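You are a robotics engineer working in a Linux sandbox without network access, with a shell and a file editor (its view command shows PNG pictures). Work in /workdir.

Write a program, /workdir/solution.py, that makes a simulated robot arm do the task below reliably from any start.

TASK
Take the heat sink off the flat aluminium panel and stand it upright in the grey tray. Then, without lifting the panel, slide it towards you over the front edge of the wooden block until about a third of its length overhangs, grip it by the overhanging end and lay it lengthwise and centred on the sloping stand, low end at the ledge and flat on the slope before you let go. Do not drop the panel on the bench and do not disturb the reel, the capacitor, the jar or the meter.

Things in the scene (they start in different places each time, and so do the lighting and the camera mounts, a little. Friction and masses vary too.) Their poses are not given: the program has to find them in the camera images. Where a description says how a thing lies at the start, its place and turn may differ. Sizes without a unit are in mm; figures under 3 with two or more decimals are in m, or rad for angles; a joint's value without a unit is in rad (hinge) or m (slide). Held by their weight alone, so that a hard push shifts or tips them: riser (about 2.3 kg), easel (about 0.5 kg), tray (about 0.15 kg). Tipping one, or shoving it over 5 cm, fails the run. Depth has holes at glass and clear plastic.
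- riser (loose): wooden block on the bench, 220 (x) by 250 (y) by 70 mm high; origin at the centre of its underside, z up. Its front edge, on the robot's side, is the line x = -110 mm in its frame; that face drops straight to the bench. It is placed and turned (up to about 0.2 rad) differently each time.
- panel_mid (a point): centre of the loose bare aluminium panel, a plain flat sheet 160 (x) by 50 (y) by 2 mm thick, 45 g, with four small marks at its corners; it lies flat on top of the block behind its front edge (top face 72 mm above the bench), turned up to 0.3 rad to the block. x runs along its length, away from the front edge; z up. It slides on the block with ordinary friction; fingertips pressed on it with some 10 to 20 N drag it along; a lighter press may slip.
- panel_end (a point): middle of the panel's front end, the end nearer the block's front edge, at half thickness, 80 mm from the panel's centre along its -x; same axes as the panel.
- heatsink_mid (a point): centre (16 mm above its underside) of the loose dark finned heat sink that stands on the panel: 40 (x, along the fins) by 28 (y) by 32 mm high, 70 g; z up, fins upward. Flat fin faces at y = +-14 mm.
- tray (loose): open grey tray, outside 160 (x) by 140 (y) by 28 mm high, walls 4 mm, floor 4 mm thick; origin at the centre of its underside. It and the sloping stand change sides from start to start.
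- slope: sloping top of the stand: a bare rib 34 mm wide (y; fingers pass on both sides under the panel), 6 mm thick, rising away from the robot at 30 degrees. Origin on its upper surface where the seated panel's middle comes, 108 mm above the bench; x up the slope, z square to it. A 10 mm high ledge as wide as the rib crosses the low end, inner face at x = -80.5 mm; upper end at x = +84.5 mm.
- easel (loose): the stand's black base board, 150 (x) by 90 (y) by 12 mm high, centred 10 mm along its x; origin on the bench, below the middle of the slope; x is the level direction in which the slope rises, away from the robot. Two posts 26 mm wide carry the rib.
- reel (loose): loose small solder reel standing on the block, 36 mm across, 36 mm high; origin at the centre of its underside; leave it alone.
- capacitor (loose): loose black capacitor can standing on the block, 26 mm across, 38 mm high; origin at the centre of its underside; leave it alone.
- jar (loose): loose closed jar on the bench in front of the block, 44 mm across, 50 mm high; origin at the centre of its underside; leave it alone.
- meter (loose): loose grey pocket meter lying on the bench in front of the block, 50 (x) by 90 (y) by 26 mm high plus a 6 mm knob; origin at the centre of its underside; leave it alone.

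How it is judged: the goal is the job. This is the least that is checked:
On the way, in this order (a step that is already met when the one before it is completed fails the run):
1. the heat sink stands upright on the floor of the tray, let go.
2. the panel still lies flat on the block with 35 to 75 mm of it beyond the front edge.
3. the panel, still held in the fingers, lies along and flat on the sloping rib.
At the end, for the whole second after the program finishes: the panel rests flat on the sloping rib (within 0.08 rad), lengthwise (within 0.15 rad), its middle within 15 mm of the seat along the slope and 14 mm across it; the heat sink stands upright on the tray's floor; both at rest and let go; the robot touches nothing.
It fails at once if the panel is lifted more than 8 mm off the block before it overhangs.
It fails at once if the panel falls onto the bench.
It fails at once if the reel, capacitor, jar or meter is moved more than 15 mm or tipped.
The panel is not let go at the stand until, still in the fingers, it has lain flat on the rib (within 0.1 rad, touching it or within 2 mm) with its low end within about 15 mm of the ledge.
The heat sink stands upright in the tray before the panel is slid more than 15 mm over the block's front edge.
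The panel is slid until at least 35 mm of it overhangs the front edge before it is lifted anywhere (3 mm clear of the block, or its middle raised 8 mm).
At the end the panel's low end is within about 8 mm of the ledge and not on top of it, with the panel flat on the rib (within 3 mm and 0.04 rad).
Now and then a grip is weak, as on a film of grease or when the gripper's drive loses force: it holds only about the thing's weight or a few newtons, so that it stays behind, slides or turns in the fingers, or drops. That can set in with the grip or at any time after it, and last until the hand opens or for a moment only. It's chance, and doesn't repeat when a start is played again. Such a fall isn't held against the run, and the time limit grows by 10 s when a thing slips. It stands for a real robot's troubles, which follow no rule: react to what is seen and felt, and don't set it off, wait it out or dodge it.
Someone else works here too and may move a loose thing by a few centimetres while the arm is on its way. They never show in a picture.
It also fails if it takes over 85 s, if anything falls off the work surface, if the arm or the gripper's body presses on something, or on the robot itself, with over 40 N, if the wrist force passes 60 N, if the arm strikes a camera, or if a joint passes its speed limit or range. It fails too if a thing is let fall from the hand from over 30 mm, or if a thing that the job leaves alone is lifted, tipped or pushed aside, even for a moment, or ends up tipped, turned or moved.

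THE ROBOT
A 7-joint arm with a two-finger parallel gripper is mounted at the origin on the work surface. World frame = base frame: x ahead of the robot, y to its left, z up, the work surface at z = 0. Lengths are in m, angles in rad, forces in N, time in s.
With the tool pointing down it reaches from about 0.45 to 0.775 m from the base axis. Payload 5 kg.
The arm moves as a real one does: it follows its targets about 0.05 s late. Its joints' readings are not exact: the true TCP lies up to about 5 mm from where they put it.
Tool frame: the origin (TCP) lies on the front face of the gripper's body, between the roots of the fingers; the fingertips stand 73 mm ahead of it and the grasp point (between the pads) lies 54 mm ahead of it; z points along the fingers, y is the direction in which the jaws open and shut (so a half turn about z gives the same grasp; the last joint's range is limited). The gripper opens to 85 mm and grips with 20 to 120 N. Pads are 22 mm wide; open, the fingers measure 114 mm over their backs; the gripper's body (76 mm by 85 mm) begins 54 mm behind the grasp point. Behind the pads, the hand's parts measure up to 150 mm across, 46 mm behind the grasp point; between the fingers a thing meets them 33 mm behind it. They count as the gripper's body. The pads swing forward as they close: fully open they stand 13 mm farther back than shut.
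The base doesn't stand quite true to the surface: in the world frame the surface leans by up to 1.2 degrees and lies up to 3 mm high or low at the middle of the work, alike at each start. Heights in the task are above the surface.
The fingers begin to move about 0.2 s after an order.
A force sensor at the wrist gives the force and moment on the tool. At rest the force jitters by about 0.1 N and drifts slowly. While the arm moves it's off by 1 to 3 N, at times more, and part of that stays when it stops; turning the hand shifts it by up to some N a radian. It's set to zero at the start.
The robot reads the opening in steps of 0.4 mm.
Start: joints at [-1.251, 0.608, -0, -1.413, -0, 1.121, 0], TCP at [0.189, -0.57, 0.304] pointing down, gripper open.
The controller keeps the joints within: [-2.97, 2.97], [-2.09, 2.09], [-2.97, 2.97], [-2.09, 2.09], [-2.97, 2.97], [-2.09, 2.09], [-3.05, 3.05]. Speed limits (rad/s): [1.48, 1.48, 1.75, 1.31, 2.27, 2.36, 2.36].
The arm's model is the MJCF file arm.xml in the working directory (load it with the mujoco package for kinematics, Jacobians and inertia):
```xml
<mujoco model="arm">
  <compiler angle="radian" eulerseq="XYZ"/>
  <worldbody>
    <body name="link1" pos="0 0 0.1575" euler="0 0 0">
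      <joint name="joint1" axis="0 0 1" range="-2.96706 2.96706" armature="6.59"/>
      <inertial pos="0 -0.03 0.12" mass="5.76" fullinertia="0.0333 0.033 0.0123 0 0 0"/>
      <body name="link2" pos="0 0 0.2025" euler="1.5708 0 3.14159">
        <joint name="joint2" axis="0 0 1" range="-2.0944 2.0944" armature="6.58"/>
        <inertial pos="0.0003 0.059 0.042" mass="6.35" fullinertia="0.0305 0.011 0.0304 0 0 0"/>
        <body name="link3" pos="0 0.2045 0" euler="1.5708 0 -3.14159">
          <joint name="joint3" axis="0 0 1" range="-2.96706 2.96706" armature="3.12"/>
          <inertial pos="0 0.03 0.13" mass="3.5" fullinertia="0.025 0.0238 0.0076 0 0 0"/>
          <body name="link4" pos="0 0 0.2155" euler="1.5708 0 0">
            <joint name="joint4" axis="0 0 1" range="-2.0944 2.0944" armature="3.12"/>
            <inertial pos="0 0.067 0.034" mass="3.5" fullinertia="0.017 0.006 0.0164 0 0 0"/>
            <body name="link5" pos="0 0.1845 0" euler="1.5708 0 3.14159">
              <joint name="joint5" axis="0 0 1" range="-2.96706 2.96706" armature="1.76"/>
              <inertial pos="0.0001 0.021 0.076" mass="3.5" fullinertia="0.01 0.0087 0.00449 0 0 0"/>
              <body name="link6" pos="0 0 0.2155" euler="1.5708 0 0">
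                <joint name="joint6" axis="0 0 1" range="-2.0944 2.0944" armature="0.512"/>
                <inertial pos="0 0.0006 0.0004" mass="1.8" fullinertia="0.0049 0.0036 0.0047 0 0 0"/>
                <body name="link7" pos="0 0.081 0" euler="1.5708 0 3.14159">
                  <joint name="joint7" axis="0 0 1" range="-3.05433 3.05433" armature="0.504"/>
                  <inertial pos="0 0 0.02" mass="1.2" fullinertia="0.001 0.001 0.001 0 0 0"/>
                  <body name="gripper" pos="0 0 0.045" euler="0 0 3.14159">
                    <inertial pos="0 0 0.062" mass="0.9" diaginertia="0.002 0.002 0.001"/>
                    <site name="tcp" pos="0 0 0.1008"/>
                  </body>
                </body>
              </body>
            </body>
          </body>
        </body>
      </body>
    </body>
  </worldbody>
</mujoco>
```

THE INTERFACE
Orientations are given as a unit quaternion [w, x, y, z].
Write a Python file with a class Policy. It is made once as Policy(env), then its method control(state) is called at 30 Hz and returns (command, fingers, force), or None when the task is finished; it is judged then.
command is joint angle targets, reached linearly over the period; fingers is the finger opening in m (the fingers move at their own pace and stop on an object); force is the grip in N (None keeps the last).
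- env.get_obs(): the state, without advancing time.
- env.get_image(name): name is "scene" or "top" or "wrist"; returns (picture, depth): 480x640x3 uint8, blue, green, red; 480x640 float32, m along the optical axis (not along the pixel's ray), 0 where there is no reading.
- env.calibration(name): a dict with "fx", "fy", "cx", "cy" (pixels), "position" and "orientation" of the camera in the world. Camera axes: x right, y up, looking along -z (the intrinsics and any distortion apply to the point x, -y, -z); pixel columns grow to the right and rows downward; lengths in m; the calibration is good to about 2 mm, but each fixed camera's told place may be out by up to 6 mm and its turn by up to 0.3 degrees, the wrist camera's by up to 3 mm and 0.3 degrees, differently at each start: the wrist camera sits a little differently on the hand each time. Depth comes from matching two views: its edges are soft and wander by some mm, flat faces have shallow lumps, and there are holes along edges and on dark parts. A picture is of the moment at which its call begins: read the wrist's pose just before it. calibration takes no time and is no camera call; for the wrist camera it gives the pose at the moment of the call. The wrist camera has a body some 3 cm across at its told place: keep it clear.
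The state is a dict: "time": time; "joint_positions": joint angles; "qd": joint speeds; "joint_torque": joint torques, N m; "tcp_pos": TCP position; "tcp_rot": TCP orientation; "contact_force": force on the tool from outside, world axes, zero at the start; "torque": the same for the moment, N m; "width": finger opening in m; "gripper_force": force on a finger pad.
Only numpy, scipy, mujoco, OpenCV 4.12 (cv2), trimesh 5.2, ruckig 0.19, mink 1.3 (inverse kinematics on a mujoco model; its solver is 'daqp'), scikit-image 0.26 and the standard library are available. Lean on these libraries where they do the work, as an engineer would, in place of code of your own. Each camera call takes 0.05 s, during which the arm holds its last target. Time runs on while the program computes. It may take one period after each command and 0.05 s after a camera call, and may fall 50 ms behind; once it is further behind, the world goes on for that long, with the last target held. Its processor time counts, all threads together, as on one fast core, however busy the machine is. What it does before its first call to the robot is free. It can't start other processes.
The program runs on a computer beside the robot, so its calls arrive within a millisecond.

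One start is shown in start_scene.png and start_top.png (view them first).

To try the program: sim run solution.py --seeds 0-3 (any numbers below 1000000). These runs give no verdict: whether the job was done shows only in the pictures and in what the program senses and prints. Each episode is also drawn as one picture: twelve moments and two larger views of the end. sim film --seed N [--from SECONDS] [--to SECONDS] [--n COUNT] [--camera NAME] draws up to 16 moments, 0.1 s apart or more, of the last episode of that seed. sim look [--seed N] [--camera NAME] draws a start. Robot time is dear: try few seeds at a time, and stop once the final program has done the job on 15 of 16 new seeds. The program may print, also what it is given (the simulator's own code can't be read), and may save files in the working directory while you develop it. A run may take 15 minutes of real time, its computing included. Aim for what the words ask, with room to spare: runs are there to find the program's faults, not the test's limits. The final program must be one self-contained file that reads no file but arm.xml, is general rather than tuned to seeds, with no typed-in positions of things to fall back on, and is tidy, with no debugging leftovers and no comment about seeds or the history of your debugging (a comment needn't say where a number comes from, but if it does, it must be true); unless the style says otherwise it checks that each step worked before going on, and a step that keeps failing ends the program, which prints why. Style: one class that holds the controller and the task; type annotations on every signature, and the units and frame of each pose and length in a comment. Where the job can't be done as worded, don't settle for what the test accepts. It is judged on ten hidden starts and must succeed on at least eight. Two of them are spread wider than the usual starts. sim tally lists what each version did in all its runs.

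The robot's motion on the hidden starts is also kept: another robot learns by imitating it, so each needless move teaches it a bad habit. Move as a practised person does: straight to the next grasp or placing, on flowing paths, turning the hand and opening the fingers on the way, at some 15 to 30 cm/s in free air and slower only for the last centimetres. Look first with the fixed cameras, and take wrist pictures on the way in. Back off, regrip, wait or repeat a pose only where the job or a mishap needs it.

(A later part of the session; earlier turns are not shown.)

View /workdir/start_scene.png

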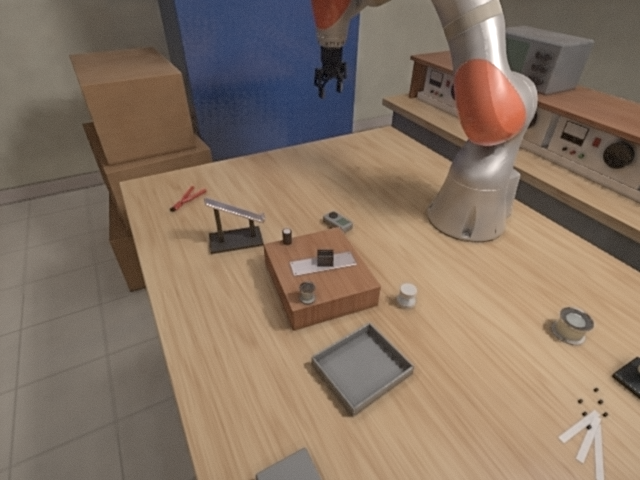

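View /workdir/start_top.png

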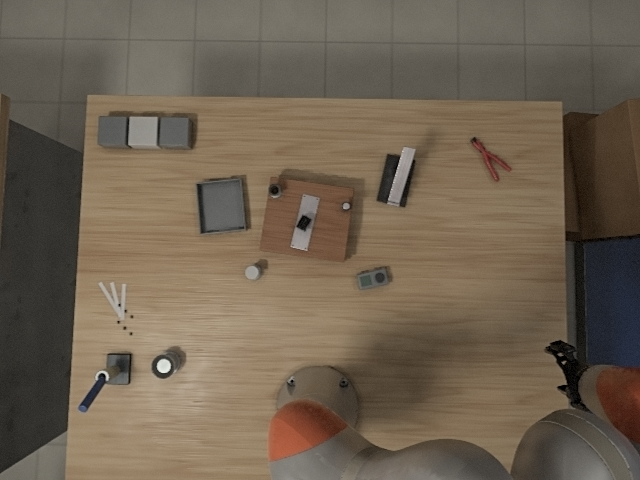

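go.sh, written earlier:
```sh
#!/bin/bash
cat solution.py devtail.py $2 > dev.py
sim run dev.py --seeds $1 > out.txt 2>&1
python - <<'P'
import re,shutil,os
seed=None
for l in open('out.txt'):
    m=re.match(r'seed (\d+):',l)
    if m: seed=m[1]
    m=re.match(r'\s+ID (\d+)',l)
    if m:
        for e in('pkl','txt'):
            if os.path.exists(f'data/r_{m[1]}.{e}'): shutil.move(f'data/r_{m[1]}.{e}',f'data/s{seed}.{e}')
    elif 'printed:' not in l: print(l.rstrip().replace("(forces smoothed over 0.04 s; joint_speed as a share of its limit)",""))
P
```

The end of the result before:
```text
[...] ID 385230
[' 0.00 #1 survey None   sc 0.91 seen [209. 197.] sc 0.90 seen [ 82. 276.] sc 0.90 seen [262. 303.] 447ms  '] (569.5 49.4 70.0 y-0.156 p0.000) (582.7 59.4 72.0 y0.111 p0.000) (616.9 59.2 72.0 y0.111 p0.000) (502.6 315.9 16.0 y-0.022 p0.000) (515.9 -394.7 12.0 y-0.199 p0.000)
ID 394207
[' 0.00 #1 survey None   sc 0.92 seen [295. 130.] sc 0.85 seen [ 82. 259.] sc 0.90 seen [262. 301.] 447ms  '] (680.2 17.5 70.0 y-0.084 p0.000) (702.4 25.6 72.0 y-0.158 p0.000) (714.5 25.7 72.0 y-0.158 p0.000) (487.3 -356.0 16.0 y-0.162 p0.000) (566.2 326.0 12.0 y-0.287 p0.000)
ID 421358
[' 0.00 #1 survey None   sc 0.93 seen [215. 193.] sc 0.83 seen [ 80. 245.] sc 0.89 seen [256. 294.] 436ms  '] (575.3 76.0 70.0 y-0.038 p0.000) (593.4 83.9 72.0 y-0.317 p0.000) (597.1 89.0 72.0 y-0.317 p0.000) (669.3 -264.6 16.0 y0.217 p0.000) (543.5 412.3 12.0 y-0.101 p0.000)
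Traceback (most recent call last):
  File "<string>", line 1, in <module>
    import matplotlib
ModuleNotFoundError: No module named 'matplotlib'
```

```bash
cd /workdir; ./go.sh 0-1; cat data/s0.txt data/s1.txt
```

```text
seed 0: ran (4.2 s, 0.08 s of it while the program computed)
  peaks : {'wrist_N': 6.03, 'joint_speed': 0.39}
    Stopped at 2.9 s: the heat sink is not in sight
seed 1: ran (21.69 s, 0.09 s of it while the program computed)
  peaks : {'wrist_N': 16.33, 'joint_speed': 0.52}
seed 0 drawn, picture: /workdir/pics/film_12_0.png
seed 1 drawn, picture: /workdir/pics/film_12_1.png
2 run
 0.00 #1 survey None   sc 0.93 seen [259. 173.] sc 0.88 seen [ 79. 275.] sc 0.89 seen [262. 298.] 182ms  
 0.00 >> take_sink
 2.85 #2 see_sink False (598.1 6.7 72.0 y-0.280 p0.000) d[0. 0. 0.] 10ms  
 0.00 #1 survey None   sc 0.92 seen [255.  95.] sc 0.84 seen [ 83. 250.] sc 0.88 seen [258. 302.] 183ms  
 0.00 >> take_sink
 2.92 #2 see_sink True (702.1 -45.1 74.9 y0.156 p0.000) d[ 4.7 -2.4  2.9] 11ms  
 3.51 #3 see_sink True (700.9 -46.9 74.7 y0.119 p0.000) d[-1.2 -1.8 -0.2] 7ms  
 4.53 << grip True w 26.9 gf 50.3 F [0.4 1.4 3.9]
 4.96 << take_sink None w 26.9 gf 49.8 F [-0.5  0.5 -1. ]
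 4.96 >> stand_sink
 6.29 #4 see_tray None (632.7 259.7 18.4 y0.027 p0.000) d[ 0.2 -1.6  2.4] sc 0.73 seen [137. 153.] 19ms  
 6.97 #5 see_tray None (633.0 258.2 20.3 y0.028 p0.000) d[ 0.3 -1.6  1.9] sc 0.55 seen [138. 131.] 27ms  
 8.22 << touch 0.001468823505289726 w 26.9 gf 51.6 F [-3.3  0.  14.4]
 9.12 << stand_sink None w 50.0 gf 0.0 F [0.1 1.7 1.3]
 9.12 >> slide_panel
10.51 #7 see_block None (682.4 -39.9 72.8 y0.193 p0.000) d[ 6.5 -4.   2.8] sc 0.55 seen [67. 56.] 22ms  
10.51 #7 see_panel True (693.7 -41.0 74.8 y-0.028 p0.000) d[ 4.1 -2.7  2.8] sc 0.69 seen [ 59. 222.] 15ms OH -42.8 
11.06 #8 see_panel True (693.8 -41.4 74.7 y-0.033 p0.000) d[ 0.1 -0.4 -0.1] sc 0.55 seen [ 47. 161.] 15ms OH -42.9 
12.24 << touch 0.0014956126106229345 w 14.0 gf 7.4 F [-1.3  1.4 12.6]
14.14 #9 see_panel True (598.6 -60.4 74.5 y-0.033 p0.000) d[ 0.9 -0.2 -0.2] sc 0.43 seen [ 47. 124.] 12ms OH 54.1 
14.43 << slide_panel None w 14.0 gf 0.0 F [ 0.6  1.2 -1.4]
14.43 >> take_panel
15.26 #10 see_block None (685.3 -37.9 73.4 y0.191 p0.000) d[2.9 2.  0.6] sc 0.23 seen [49.  3.] 16ms  
15.26 #10 see_panel True (599.9 -59.8 76.2 y-0.032 p0.000) d[1.3 0.6 1.7] sc 0.74 seen [ 36. 237.] 15ms OH 56.0 
16.27 << grip True w 47.8 gf 50.8 F [0.3 1.3 2.1]
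16.74 #11 see_held_panel  (53.7 0.5 30.9 y-0.021 p0.338)  sc 0.58 seen [ 43. 173.] 11ms  vs seat (-23.2 204.8 21.3 y-0.017 p-0.446)
16.74 << take_panel  w 47.4 gf 51.3 F [ 0.6  2.1 -0. ]
16.74 >> lay_panel
17.86 #12 see_board False (629.5 -265.3 12.0 y-0.037 p0.000) d[0. 0. 0.] sc 0.11 seen [0. 0.] 19ms  
17.86 #12 see_held_panel  (53.7 0.5 30.9 y-0.022 p0.338)  sc 0.59 seen [ 40. 172.] 11ms  vs seat (20.5 13.0 45.9 y-0.010 p-0.035)
18.38 #13 see_board False (629.5 -265.3 12.0 y-0.037 p0.000) d[0. 0. 0.] sc 0.17 seen [  0. 140.] 23ms  
18.38 #13 see_held_panel  (51.3 0.8 30.1 y-0.027 p0.338)  sc 0.60 seen [ 27. 161.] 7ms  vs seat (6.4 -0.2 17.1 y-0.013 p0.000)
19.19 << touch -0.0020927785064442234 w 47.4 gf 52.0 F [-3.3  1.5  8.6]
19.19 #14 see_board False (629.5 -265.3 12.0 y-0.037 p0.000) d[0. 0. 0.] sc 0.16 seen [  0. 131.] 19ms  
19.19 #14 see_held_panel  (31.4 1.3 23.1 y-0.024 p0.337)  sc 0.62 seen [  0. 161.] 11ms  vs seat (-19.7 -0.5 2.4 y-0.004 p-0.002)
20.34 << lay_panel None w 70.1 gf 0.0 F [0.3 1.3 0.2]
```

```bash
cd /workdir; cat > shots.py <<'E'
import pickle,sys,cv2,numpy as np
t=[]
for a in sys.argv[1:]:
    s,ks=a.split(':');d=pickle.load(open(f'data/s{s}.pkl','rb'))
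    for k in ks.split(','):
        sh=d['shots'][int(k.rstrip('d'))];im=sh['image'].copy()
        if k.endswith('d'):
            v,u=np.mgrid[:480,:640];z=(np.stack([u,v,u*0+1],-1)@np.linalg.inv(sh['lens']).T*sh['depth'][...,None])@sh['camera'][2,:3]+sh['camera'][2,3]
            im=cv2.applyColorMap(np.clip((z+.02)/.19*255,0,255).astype('u1'),cv2.COLORMAP_TURBO);im[sh['depth']==0]=0
        cv2.putText(im,f'{s}:{k} t={sh["t"]:.1f}',(5,20),0,.6,(0,255,255),2);t.append(im)
while len(t)%3:t.append(t[0]*0)
cv2.imwrite('a.png',np.vstack([np.hstack(t[i:i+3]) for i in range(0,len(t),3)]))
E
python shots.py 0:2,2d 1:4,10,11,12,13,14,14d,15,6,9
cat > lg.py <<'E'
import pickle,sys,numpy as np
L=pickle.load(open(f'data/s{sys.argv[1]}.pkl','rb'))['log']
for a in sys.argv[2:]:
  a=list(map(float,a.split(':')))
  for r in L[(L[:,0]>=a[0])&(L[:,0]<=a[1])][::int(a[2]) if len(a)>2 else 1]: print('%5.2f F %5.1f %5.1f %5.1f w %.1f gf %4.1f | %.1f %.1f %.2f | cmd %.1f %.1f %.2f'%(*r[:4],r[4]*1e3,r[5],*r[6:9]*1e3,*r[11:13]*1e3,(r[13]-r[16])*1e3))
  print()
E
python lg.py 1 3.5:4.7:2 7.3:8.7 11.4:14.3:2 18.6:19.7
```

View /workdir/a.png

```text
 3.51 F  -0.4   1.5   0.1 w 55.0 gf  0.0 | 699.6 -43.9 135.52 | cmd 700.4 -44.2 127.48
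 3.62 F   0.8   1.3   1.6 w 55.0 gf  0.0 | 700.3 -44.2 128.40 | cmd 700.5 -44.6 120.93
 3.69 F  -0.0   1.1   0.1 w 55.0 gf  0.0 | 700.7 -44.5 122.32 | cmd 700.6 -45.0 113.38
 3.76 F   0.8   1.5  -0.1 w 55.0 gf  0.0 | 700.7 -44.9 114.93 | cmd 700.6 -45.3 105.40
 3.83 F   0.5   1.3  -0.3 w 55.0 gf  0.0 | 700.7 -45.2 106.96 | cmd 700.7 -45.7 97.52
 3.89 F   0.0   1.1  -0.3 w 55.0 gf  0.0 | 700.7 -45.6 99.02 | cmd 700.7 -46.0 90.73
 3.96 F  -0.2   1.5  -2.0 w 55.0 gf  0.0 | 700.7 -46.0 91.93 | cmd 700.8 -46.4 86.46
 4.03 F  -0.5   1.5  -1.7 w 55.0 gf  0.0 | 700.6 -46.3 87.04 | cmd 700.8 -46.7 84.89
 4.09 F   0.3   1.6  -1.1 w 55.0 gf  0.0 | 700.6 -46.6 84.91 | cmd 700.9 -46.9 84.70
 4.16 F   0.4   1.2  -0.1 w 55.0 gf  0.0 | 700.8 -46.9 84.56 | cmd 700.9 -46.9 84.70
 4.22 F   0.5   1.4  -0.4 w 51.5 gf  0.0 | 700.8 -46.9 84.64 | cmd 700.9 -46.9 84.70
 4.29 F   0.4   1.5  -0.2 w 41.7 gf  0.0 | 700.9 -46.9 84.68 | cmd 700.9 -46.9 84.70
 4.36 F   0.4   1.6  -0.2 w 31.8 gf  0.0 | 700.9 -46.9 84.69 | cmd 700.9 -46.9 84.70
 4.42 F   0.2   1.0   4.1 w 26.9 gf 50.4 | 701.0 -46.9 84.93 | cmd 700.9 -46.9 84.70
 4.49 F   0.2   1.3   4.1 w 26.9 gf 50.3 | 701.0 -46.9 84.90 | cmd 700.9 -46.9 84.70
 4.56 F   0.2   1.3   3.7 w 26.9 gf 50.3 | 701.0 -46.9 84.90 | cmd 700.9 -46.9 84.94
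 4.62 F   0.5   1.3  -1.7 w 26.9 gf 49.8 | 700.9 -46.9 85.00 | cmd 700.9 -46.9 86.67
 4.69 F   0.5   1.0  -2.7 w 26.9 gf 49.8 | 700.7 -46.9 86.21 | cmd 700.9 -46.9 91.18

 7.33 F   0.1   0.9  -0.5 w 26.9 gf 49.8 | 633.6 260.0 31.25 | cmd 633.3 260.0 25.48
 7.36 F  -0.4   1.2  -0.5 w 26.9 gf 49.8 | 633.5 260.0 28.78 | cmd 633.2 259.9 23.43
 7.39 F   0.1   0.8  -1.4 w 26.9 gf 49.8 | 633.3 260.0 26.36 | cmd 633.1 259.9 21.89
 7.42 F   0.1   1.3  -1.8 w 26.9 gf 49.8 | 633.2 259.9 24.18 | cmd 632.9 259.8 20.98
 7.46 F   0.5   1.2  -1.5 w 26.9 gf 49.8 | 633.0 259.8 22.43 | cmd 632.8 259.8 20.61
 7.49 F   0.3   1.2  -1.9 w 26.9 gf 49.8 | 632.8 259.8 21.23 | cmd 632.8 259.8 20.67
 7.53 F  -0.1   1.3  -2.1 w 26.9 gf 49.8 | 632.7 259.7 20.60 | cmd 632.8 259.8 20.99
 7.56 F   0.2   1.3  -1.6 w 26.9 gf 49.8 | 632.6 259.7 20.47 | cmd 632.8 259.8 21.38
 7.59 F   0.1   1.3  -1.2 w 26.9 gf 49.8 | 632.6 259.7 20.69 | cmd 632.8 259.8 21.66
 7.62 F   0.3   1.6  -0.9 w 26.9 gf 49.8 | 632.7 259.8 21.06 | cmd 632.8 259.8 21.65
 7.66 F   0.0   1.2  -0.1 w 26.9 gf 49.8 | 632.7 259.8 21.41 | cmd 632.8 259.8 21.36
 7.69 F   0.4   1.2  -0.4 w 26.9 gf 49.8 | 632.8 259.8 21.56 | cmd 632.8 259.8 20.96
 7.72 F   0.6   1.3  -0.5 w 26.9 gf 49.8 | 632.8 259.8 21.45 | cmd 632.8 259.8 20.56
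 7.76 F   0.5   0.9  -0.5 w 26.9 gf 49.8 | 632.8 259.8 21.12 | cmd 632.8 259.8 20.16
 7.79 F   0.2   1.0  -0.6 w 26.9 gf 49.8 | 632.8 259.8 20.72 | cmd 632.8 259.8 19.76
 7.83 F   0.3   1.7  -0.4 w 26.9 gf 49.8 | 632.8 259.8 20.31 | cmd 632.8 259.8 19.36
 7.86 F   0.4   1.3  -1.0 w 26.9 gf 49.8 | 632.8 259.8 19.89 | cmd 632.8 259.8 18.96
 7.89 F   0.5   1.3  -1.0 w 26.9 gf 49.8 | 632.7 259.8 19.48 | cmd 632.8 259.8 18.56
 7.92 F   0.2   1.1  -0.7 w 26.9 gf 49.8 | 632.7 259.8 19.07 | cmd 632.8 259.8 18.16
 7.96 F   0.5   1.3  -0.9 w 26.9 gf 49.8 | 632.7 259.8 18.67 | cmd 632.8 259.8 17.76
 7.99 F   0.5   1.4  -0.4 w 26.9 gf 49.8 | 632.7 259.8 18.27 | cmd 632.8 259.8 17.36
 8.03 F   0.3   1.6  -0.7 w 26.9 gf 49.8 | 632.7 259.8 17.87 | cmd 632.8 259.8 16.96
 8.06 F   0.1   1.7  -0.6 w 26.9 gf 49.8 | 632.7 259.8 17.47 | cmd 632.8 259.8 16.56
 8.09 F   0.3   1.3  -0.6 w 26.9 gf 49.8 | 632.7 259.8 17.07 | cmd 632.8 259.8 16.16
 8.12 F   0.7   1.3  -0.7 w 26.9 gf 49.8 | 632.7 259.8 16.67 | cmd 632.7 259.8 15.76
 8.16 F   0.7   1.5  -0.9 w 26.9 gf 49.8 | 632.7 259.8 16.28 | cmd 632.7 259.8 15.36
 8.19 F   0.3   1.7  -0.9 w 26.9 gf 49.8 | 632.7 259.8 15.88 | cmd 632.7 259.8 14.96
 8.22 F  -3.4  -0.3  14.4 w 26.9 gf 51.6 | 632.7 259.8 15.53 | cmd 632.7 259.8 14.96
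 8.26 F  -2.5   0.0  18.5 w 26.9 gf 52.2 | 632.9 259.8 15.51 | cmd 632.7 259.8 14.96
 8.29 F  -3.0   0.1  17.3 w 26.9 gf 52.1 | 633.0 259.9 15.51 | cmd 632.7 259.8 14.96
 8.32 F  -2.7   0.1  16.2 w 26.9 gf 52.0 | 633.0 259.9 15.54 | cmd 632.7 259.8 14.96
 8.36 F  -2.4  -0.1  15.5 w 26.9 gf 51.9 | 633.0 259.9 15.53 | cmd 632.7 259.8 14.96
 8.39 F  -2.5  -0.0  15.5 w 26.9 gf 51.9 | 633.0 259.9 15.54 | cmd 632.7 259.8 14.96
 8.43 F  -2.6  -0.1  15.3 w 26.9 gf 51.9 | 633.0 259.9 15.54 | cmd 632.7 259.8 14.96
 8.46 F   0.6   1.4  -0.0 w 30.7 gf  0.0 | 633.0 259.9 15.34 | cmd 632.7 259.8 14.96
 8.49 F   0.4   1.4  -0.2 w 35.2 gf  0.0 | 632.8 259.8 15.12 | cmd 632.7 259.8 14.99
 8.53 F   0.3   1.4  -0.0 w 40.2 gf  0.0 | 632.8 259.8 15.02 | cmd 632.7 259.8 15.21
 8.56 F   0.3   1.1  -0.1 w 45.1 gf  0.0 | 632.7 259.8 15.02 | cmd 632.7 259.8 15.80
 8.59 F   0.4   1.5  -0.4 w 49.3 gf  0.0 | 632.7 259.8 15.16 | cmd 632.7 259.8 16.94
 8.62 F   0.6   1.4  -0.8 w 50.0 gf  0.0 | 632.7 259.7 15.60 | cmd 632.7 259.8 18.80
 8.66 F  -0.0   1.4  -1.5 w 50.0 gf  0.0 | 632.7 259.7 16.52 | cmd 632.7 259.8 21.45
 8.69 F   0.2   1.2  -1.9 w 50.0 gf  0.0 | 632.6 259.7 18.06 | cmd 632.7 259.8 24.87

11.41 F   0.7   1.3  -1.8 w 14.0 gf  0.0 | 707.7 -41.3 84.96 | cmd 708.3 -41.6 80.07
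11.47 F   0.5   0.9  -1.7 w 14.0 gf  0.0 | 708.1 -41.5 80.57 | cmd 708.7 -41.8 78.85
11.54 F   0.3   1.0  -0.8 w 14.0 gf  0.0 | 708.4 -41.7 78.81 | cmd 708.7 -41.8 79.25
11.61 F   0.2   1.2  -0.3 w 14.0 gf  0.0 | 708.6 -41.8 78.96 | cmd 708.7 -41.8 79.91
11.68 F   0.5   0.9   0.4 w 14.0 gf  0.0 | 708.7 -41.8 79.70 | cmd 708.8 -41.8 79.58
11.74 F   0.6   1.0   0.5 w 14.0 gf  0.0 | 708.8 -41.8 79.72 | cmd 708.8 -41.8 78.78
11.81 F   0.3   1.2  -0.1 w 14.0 gf  0.0 | 708.8 -41.8 78.98 | cmd 708.8 -41.8 77.99
11.88 F   0.3   1.1   0.1 w 14.0 gf  0.0 | 708.8 -41.8 78.16 | cmd 708.8 -41.8 77.19
11.94 F   0.5   0.9   0.1 w 14.0 gf  0.0 | 708.8 -41.8 77.34 | cmd 708.8 -41.8 76.39
12.01 F   0.8   0.7   0.1 w 14.0 gf  0.0 | 708.8 -41.8 76.54 | cmd 708.8 -41.8 75.59
12.07 F   0.6   1.2  -0.2 w 14.0 gf  0.0 | 708.8 -41.8 75.74 | cmd 708.8 -41.8 74.79
12.14 F   0.4   1.3  -0.0 w 14.0 gf  0.0 | 708.8 -41.8 74.94 | cmd 708.8 -41.9 73.99
12.21 F   0.4   1.4   0.3 w 14.0 gf  0.0 | 708.8 -41.8 74.14 | cmd 708.8 -41.9 73.19
12.28 F  -3.0   1.3  16.1 w 14.0 gf  8.3 | 708.9 -41.9 73.67 | cmd 708.8 -41.9 73.19
12.34 F  -2.0   1.1  12.5 w 14.0 gf  6.2 | 709.0 -41.9 73.71 | cmd 708.8 -41.9 73.15
12.41 F  -2.3   1.2  13.4 w 14.0 gf  6.5 | 709.0 -41.9 73.71 | cmd 708.8 -41.9 73.09
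12.47 F  -2.3   1.2  14.1 w 14.0 gf  6.9 | 709.1 -41.9 73.69 | cmd 708.8 -41.9 73.08
12.54 F  -2.3   1.3  14.0 w 14.0 gf  7.0 | 709.1 -41.9 73.69 | cmd 708.5 -41.9 73.07
12.61 F   2.4   1.8  12.2 w 14.0 gf  6.0 | 709.0 -41.9 73.71 | cmd 706.8 -42.2 73.02
12.68 F   3.8   1.9  12.9 w 14.0 gf  6.1 | 707.8 -42.2 73.66 | cmd 703.1 -43.0 72.94
12.74 F   3.1   1.1  14.2 w 14.0 gf  6.8 | 704.5 -42.8 73.63 | cmd 698.5 -43.9 72.93
12.81 F   2.9   1.7  13.4 w 14.0 gf  6.7 | 700.1 -43.6 73.65 | cmd 693.9 -44.8 72.90
12.88 F   3.3   1.5  13.7 w 14.0 gf  6.9 | 695.6 -44.6 73.66 | cmd 689.4 -45.7 72.87
12.94 F   3.6   1.8  14.7 w 14.0 gf  7.2 | 691.0 -45.5 73.66 | cmd 684.8 -46.6 72.88
13.01 F   3.0   0.8  15.0 w 14.0 gf  7.2 | 686.4 -46.4 73.67 | cmd 680.2 -47.4 72.90
13.07 F   3.0   2.1  14.5 w 14.0 gf  7.2 | 681.9 -47.3 73.68 | cmd 675.6 -48.3 72.92
13.14 F   3.1   2.1  15.1 w 14.0 gf  7.3 | 677.3 -48.2 73.69 | cmd 671.0 -49.2 72.94
13.21 F   3.3   1.6  15.3 w 14.0 gf  7.2 | 672.7 -49.1 73.70 | cmd 666.5 -50.1 72.97
13.28 F   3.4   1.9  14.4 w 14.0 gf  7.2 | 668.1 -50.0 73.73 | cmd 661.9 -51.0 72.97
13.34 F   3.6   1.4  14.6 w 14.0 gf  7.4 | 663.5 -50.9 73.74 | cmd 657.3 -51.9 72.98
13.41 F   3.1   1.1  14.6 w 14.0 gf  7.5 | 659.0 -51.7 73.74 | cmd 652.7 -52.8 73.00
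13.47 F   2.7   1.2  15.3 w 14.0 gf  7.5 | 654.4 -52.7 73.76 | cmd 648.1 -53.7 73.02
13.54 F   3.0   1.5  15.0 w 14.0 gf  7.4 | 649.8 -53.6 73.77 | cmd 643.6 -54.6 73.06
13.61 F   3.3   1.1  14.6 w 14.0 gf  7.4 | 645.2 -54.5 73.79 | cmd 639.0 -55.5 73.07
13.68 F   3.3   1.2  15.0 w 14.0 gf  7.5 | 640.6 -55.4 73.80 | cmd 634.4 -56.4 73.09
13.74 F   3.7   1.2  15.4 w 14.0 gf  7.5 | 636.1 -56.2 73.81 | cmd 629.8 -57.3 73.12
13.81 F   3.6   1.0  14.5 w 14.0 gf  7.4 | 631.5 -57.1 73.83 | cmd 625.2 -58.2 73.13
13.88 F   3.6   1.2  15.3 w 14.0 gf  7.6 | 626.9 -58.0 73.84 | cmd 620.7 -59.1 73.15
13.94 F   3.1   1.6  14.9 w 14.0 gf  7.5 | 622.4 -58.9 73.85 | cmd 616.3 -59.9 73.18
14.01 F   2.9   1.0  14.8 w 14.0 gf  7.4 | 618.0 -59.8 73.87 | cmd 613.5 -60.5 73.21
14.07 F   2.1   1.4  14.5 w 14.0 gf  7.2 | 614.8 -60.4 73.88 | cmd 612.7 -60.6 73.23
14.14 F   2.4   1.2  14.7 w 14.0 gf  7.3 | 613.6 -60.7 73.92 | cmd 612.7 -60.6 73.26
14.26 F   3.3   0.5  13.2 w 14.0 gf  6.6 | 613.4 -60.7 73.95 | cmd 612.7 -60.6 74.06

18.62 F   0.2   0.9  -0.3 w 47.4 gf 51.3 | 574.0 -265.4 81.41 | cmd 574.6 -265.6 79.64
18.66 F   0.4   1.1   0.1 w 47.4 gf 51.3 | 574.3 -265.5 80.78 | cmd 574.9 -265.6 78.54
18.69 F   0.7   0.9   0.2 w 47.4 gf 51.4 | 574.5 -265.5 79.96 | cmd 575.1 -265.7 77.47
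18.73 F   0.3   0.8  -0.0 w 47.4 gf 51.3 | 574.8 -265.6 78.96 | cmd 575.4 -265.7 76.64
18.76 F   0.3   1.0  -0.4 w 47.4 gf 51.3 | 575.0 -265.7 77.90 | cmd 575.6 -265.8 76.21
18.79 F   0.0   1.4  -0.9 w 47.4 gf 51.3 | 575.2 -265.7 76.98 | cmd 575.7 -265.8 76.21
18.82 F   0.6   1.1  -1.0 w 47.4 gf 51.3 | 575.4 -265.7 76.37 | cmd 575.7 -265.8 76.45
18.86 F   0.4   1.1  -0.9 w 47.4 gf 51.3 | 575.5 -265.7 76.15 | cmd 575.7 -265.8 76.76
18.89 F   0.2   1.1  -0.5 w 47.4 gf 51.3 | 575.5 -265.7 76.25 | cmd 575.7 -265.8 76.96
18.93 F   0.4   1.2  -0.1 w 47.4 gf 51.3 | 575.6 -265.7 76.52 | cmd 575.7 -265.8 76.86
18.96 F   0.6   0.9   0.0 w 47.4 gf 51.4 | 575.6 -265.8 76.77 | cmd 575.7 -265.8 76.53
18.99 F   0.5   1.1   0.2 w 47.4 gf 51.4 | 575.7 -265.8 76.83 | cmd 575.7 -265.8 76.13
19.02 F   0.2   1.0   0.3 w 47.4 gf 51.4 | 575.7 -265.8 76.65 | cmd 575.7 -265.8 75.73
19.06 F   0.2   1.1  -0.3 w 47.4 gf 51.3 | 575.7 -265.8 76.30 | cmd 575.7 -265.8 75.33
19.09 F   0.3   0.9  -0.4 w 47.4 gf 51.3 | 575.7 -265.8 75.89 | cmd 575.7 -265.8 74.93
19.12 F  -0.1   0.7  -0.6 w 47.4 gf 51.3 | 575.7 -265.8 75.47 | cmd 575.7 -265.8 74.53
19.16 F   0.1   0.9  -0.4 w 47.4 gf 51.3 | 575.7 -265.8 75.06 | cmd 575.7 -265.8 74.13
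19.19 F  -3.4   1.4   8.6 w 47.4 gf 52.0 | 575.6 -265.8 74.69 | cmd 575.7 -265.8 74.13
19.27 F  -2.1   1.1   5.6 w 47.4 gf 51.8 | 575.7 -265.9 74.23 | cmd 575.7 -265.8 74.13
19.31 F  -2.0   1.0   5.6 w 47.4 gf 51.8 | 575.7 -265.9 74.24 | cmd 575.7 -265.8 74.13
19.34 F  -2.2   1.3   5.1 w 47.4 gf 51.7 | 575.7 -265.9 74.24 | cmd 575.7 -265.8 74.13
19.38 F  -2.2   1.0   5.1 w 47.4 gf 51.7 | 575.7 -265.9 74.24 | cmd 575.7 -265.8 74.13
19.41 F  -2.1   1.2   5.1 w 47.4 gf 51.7 | 575.7 -265.9 74.24 | cmd 575.7 -265.8 74.13
19.44 F  -2.1   1.2   4.8 w 47.4 gf 51.7 | 575.7 -265.9 74.24 | cmd 575.7 -265.8 74.13
19.48 F   0.4   1.3   0.2 w 51.2 gf  0.0 | 575.7 -265.9 74.19 | cmd 575.7 -265.8 74.13
19.51 F   0.4   1.2   0.4 w 55.7 gf  0.0 | 575.7 -265.8 74.16 | cmd 575.7 -265.8 74.16
19.54 F   0.3   0.8   0.3 w 60.6 gf  0.0 | 575.7 -265.8 74.15 | cmd 575.6 -265.8 74.38
19.57 F   0.5   1.2  -0.0 w 65.6 gf  0.0 | 575.7 -265.8 74.17 | cmd 575.5 -265.8 74.96
19.61 F   0.2   1.0  -0.1 w 69.4 gf  0.0 | 575.6 -265.8 74.32 | cmd 575.3 -265.8 76.10
19.64 F   0.1   0.7  -0.5 w 70.1 gf  0.0 | 575.5 -265.8 74.77 | cmd 575.0 -265.8 77.97
19.68 F  -0.1   1.0  -0.9 w 70.1 gf  0.0 | 575.3 -265.8 75.69 | cmd 574.5 -265.8 80.59
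```

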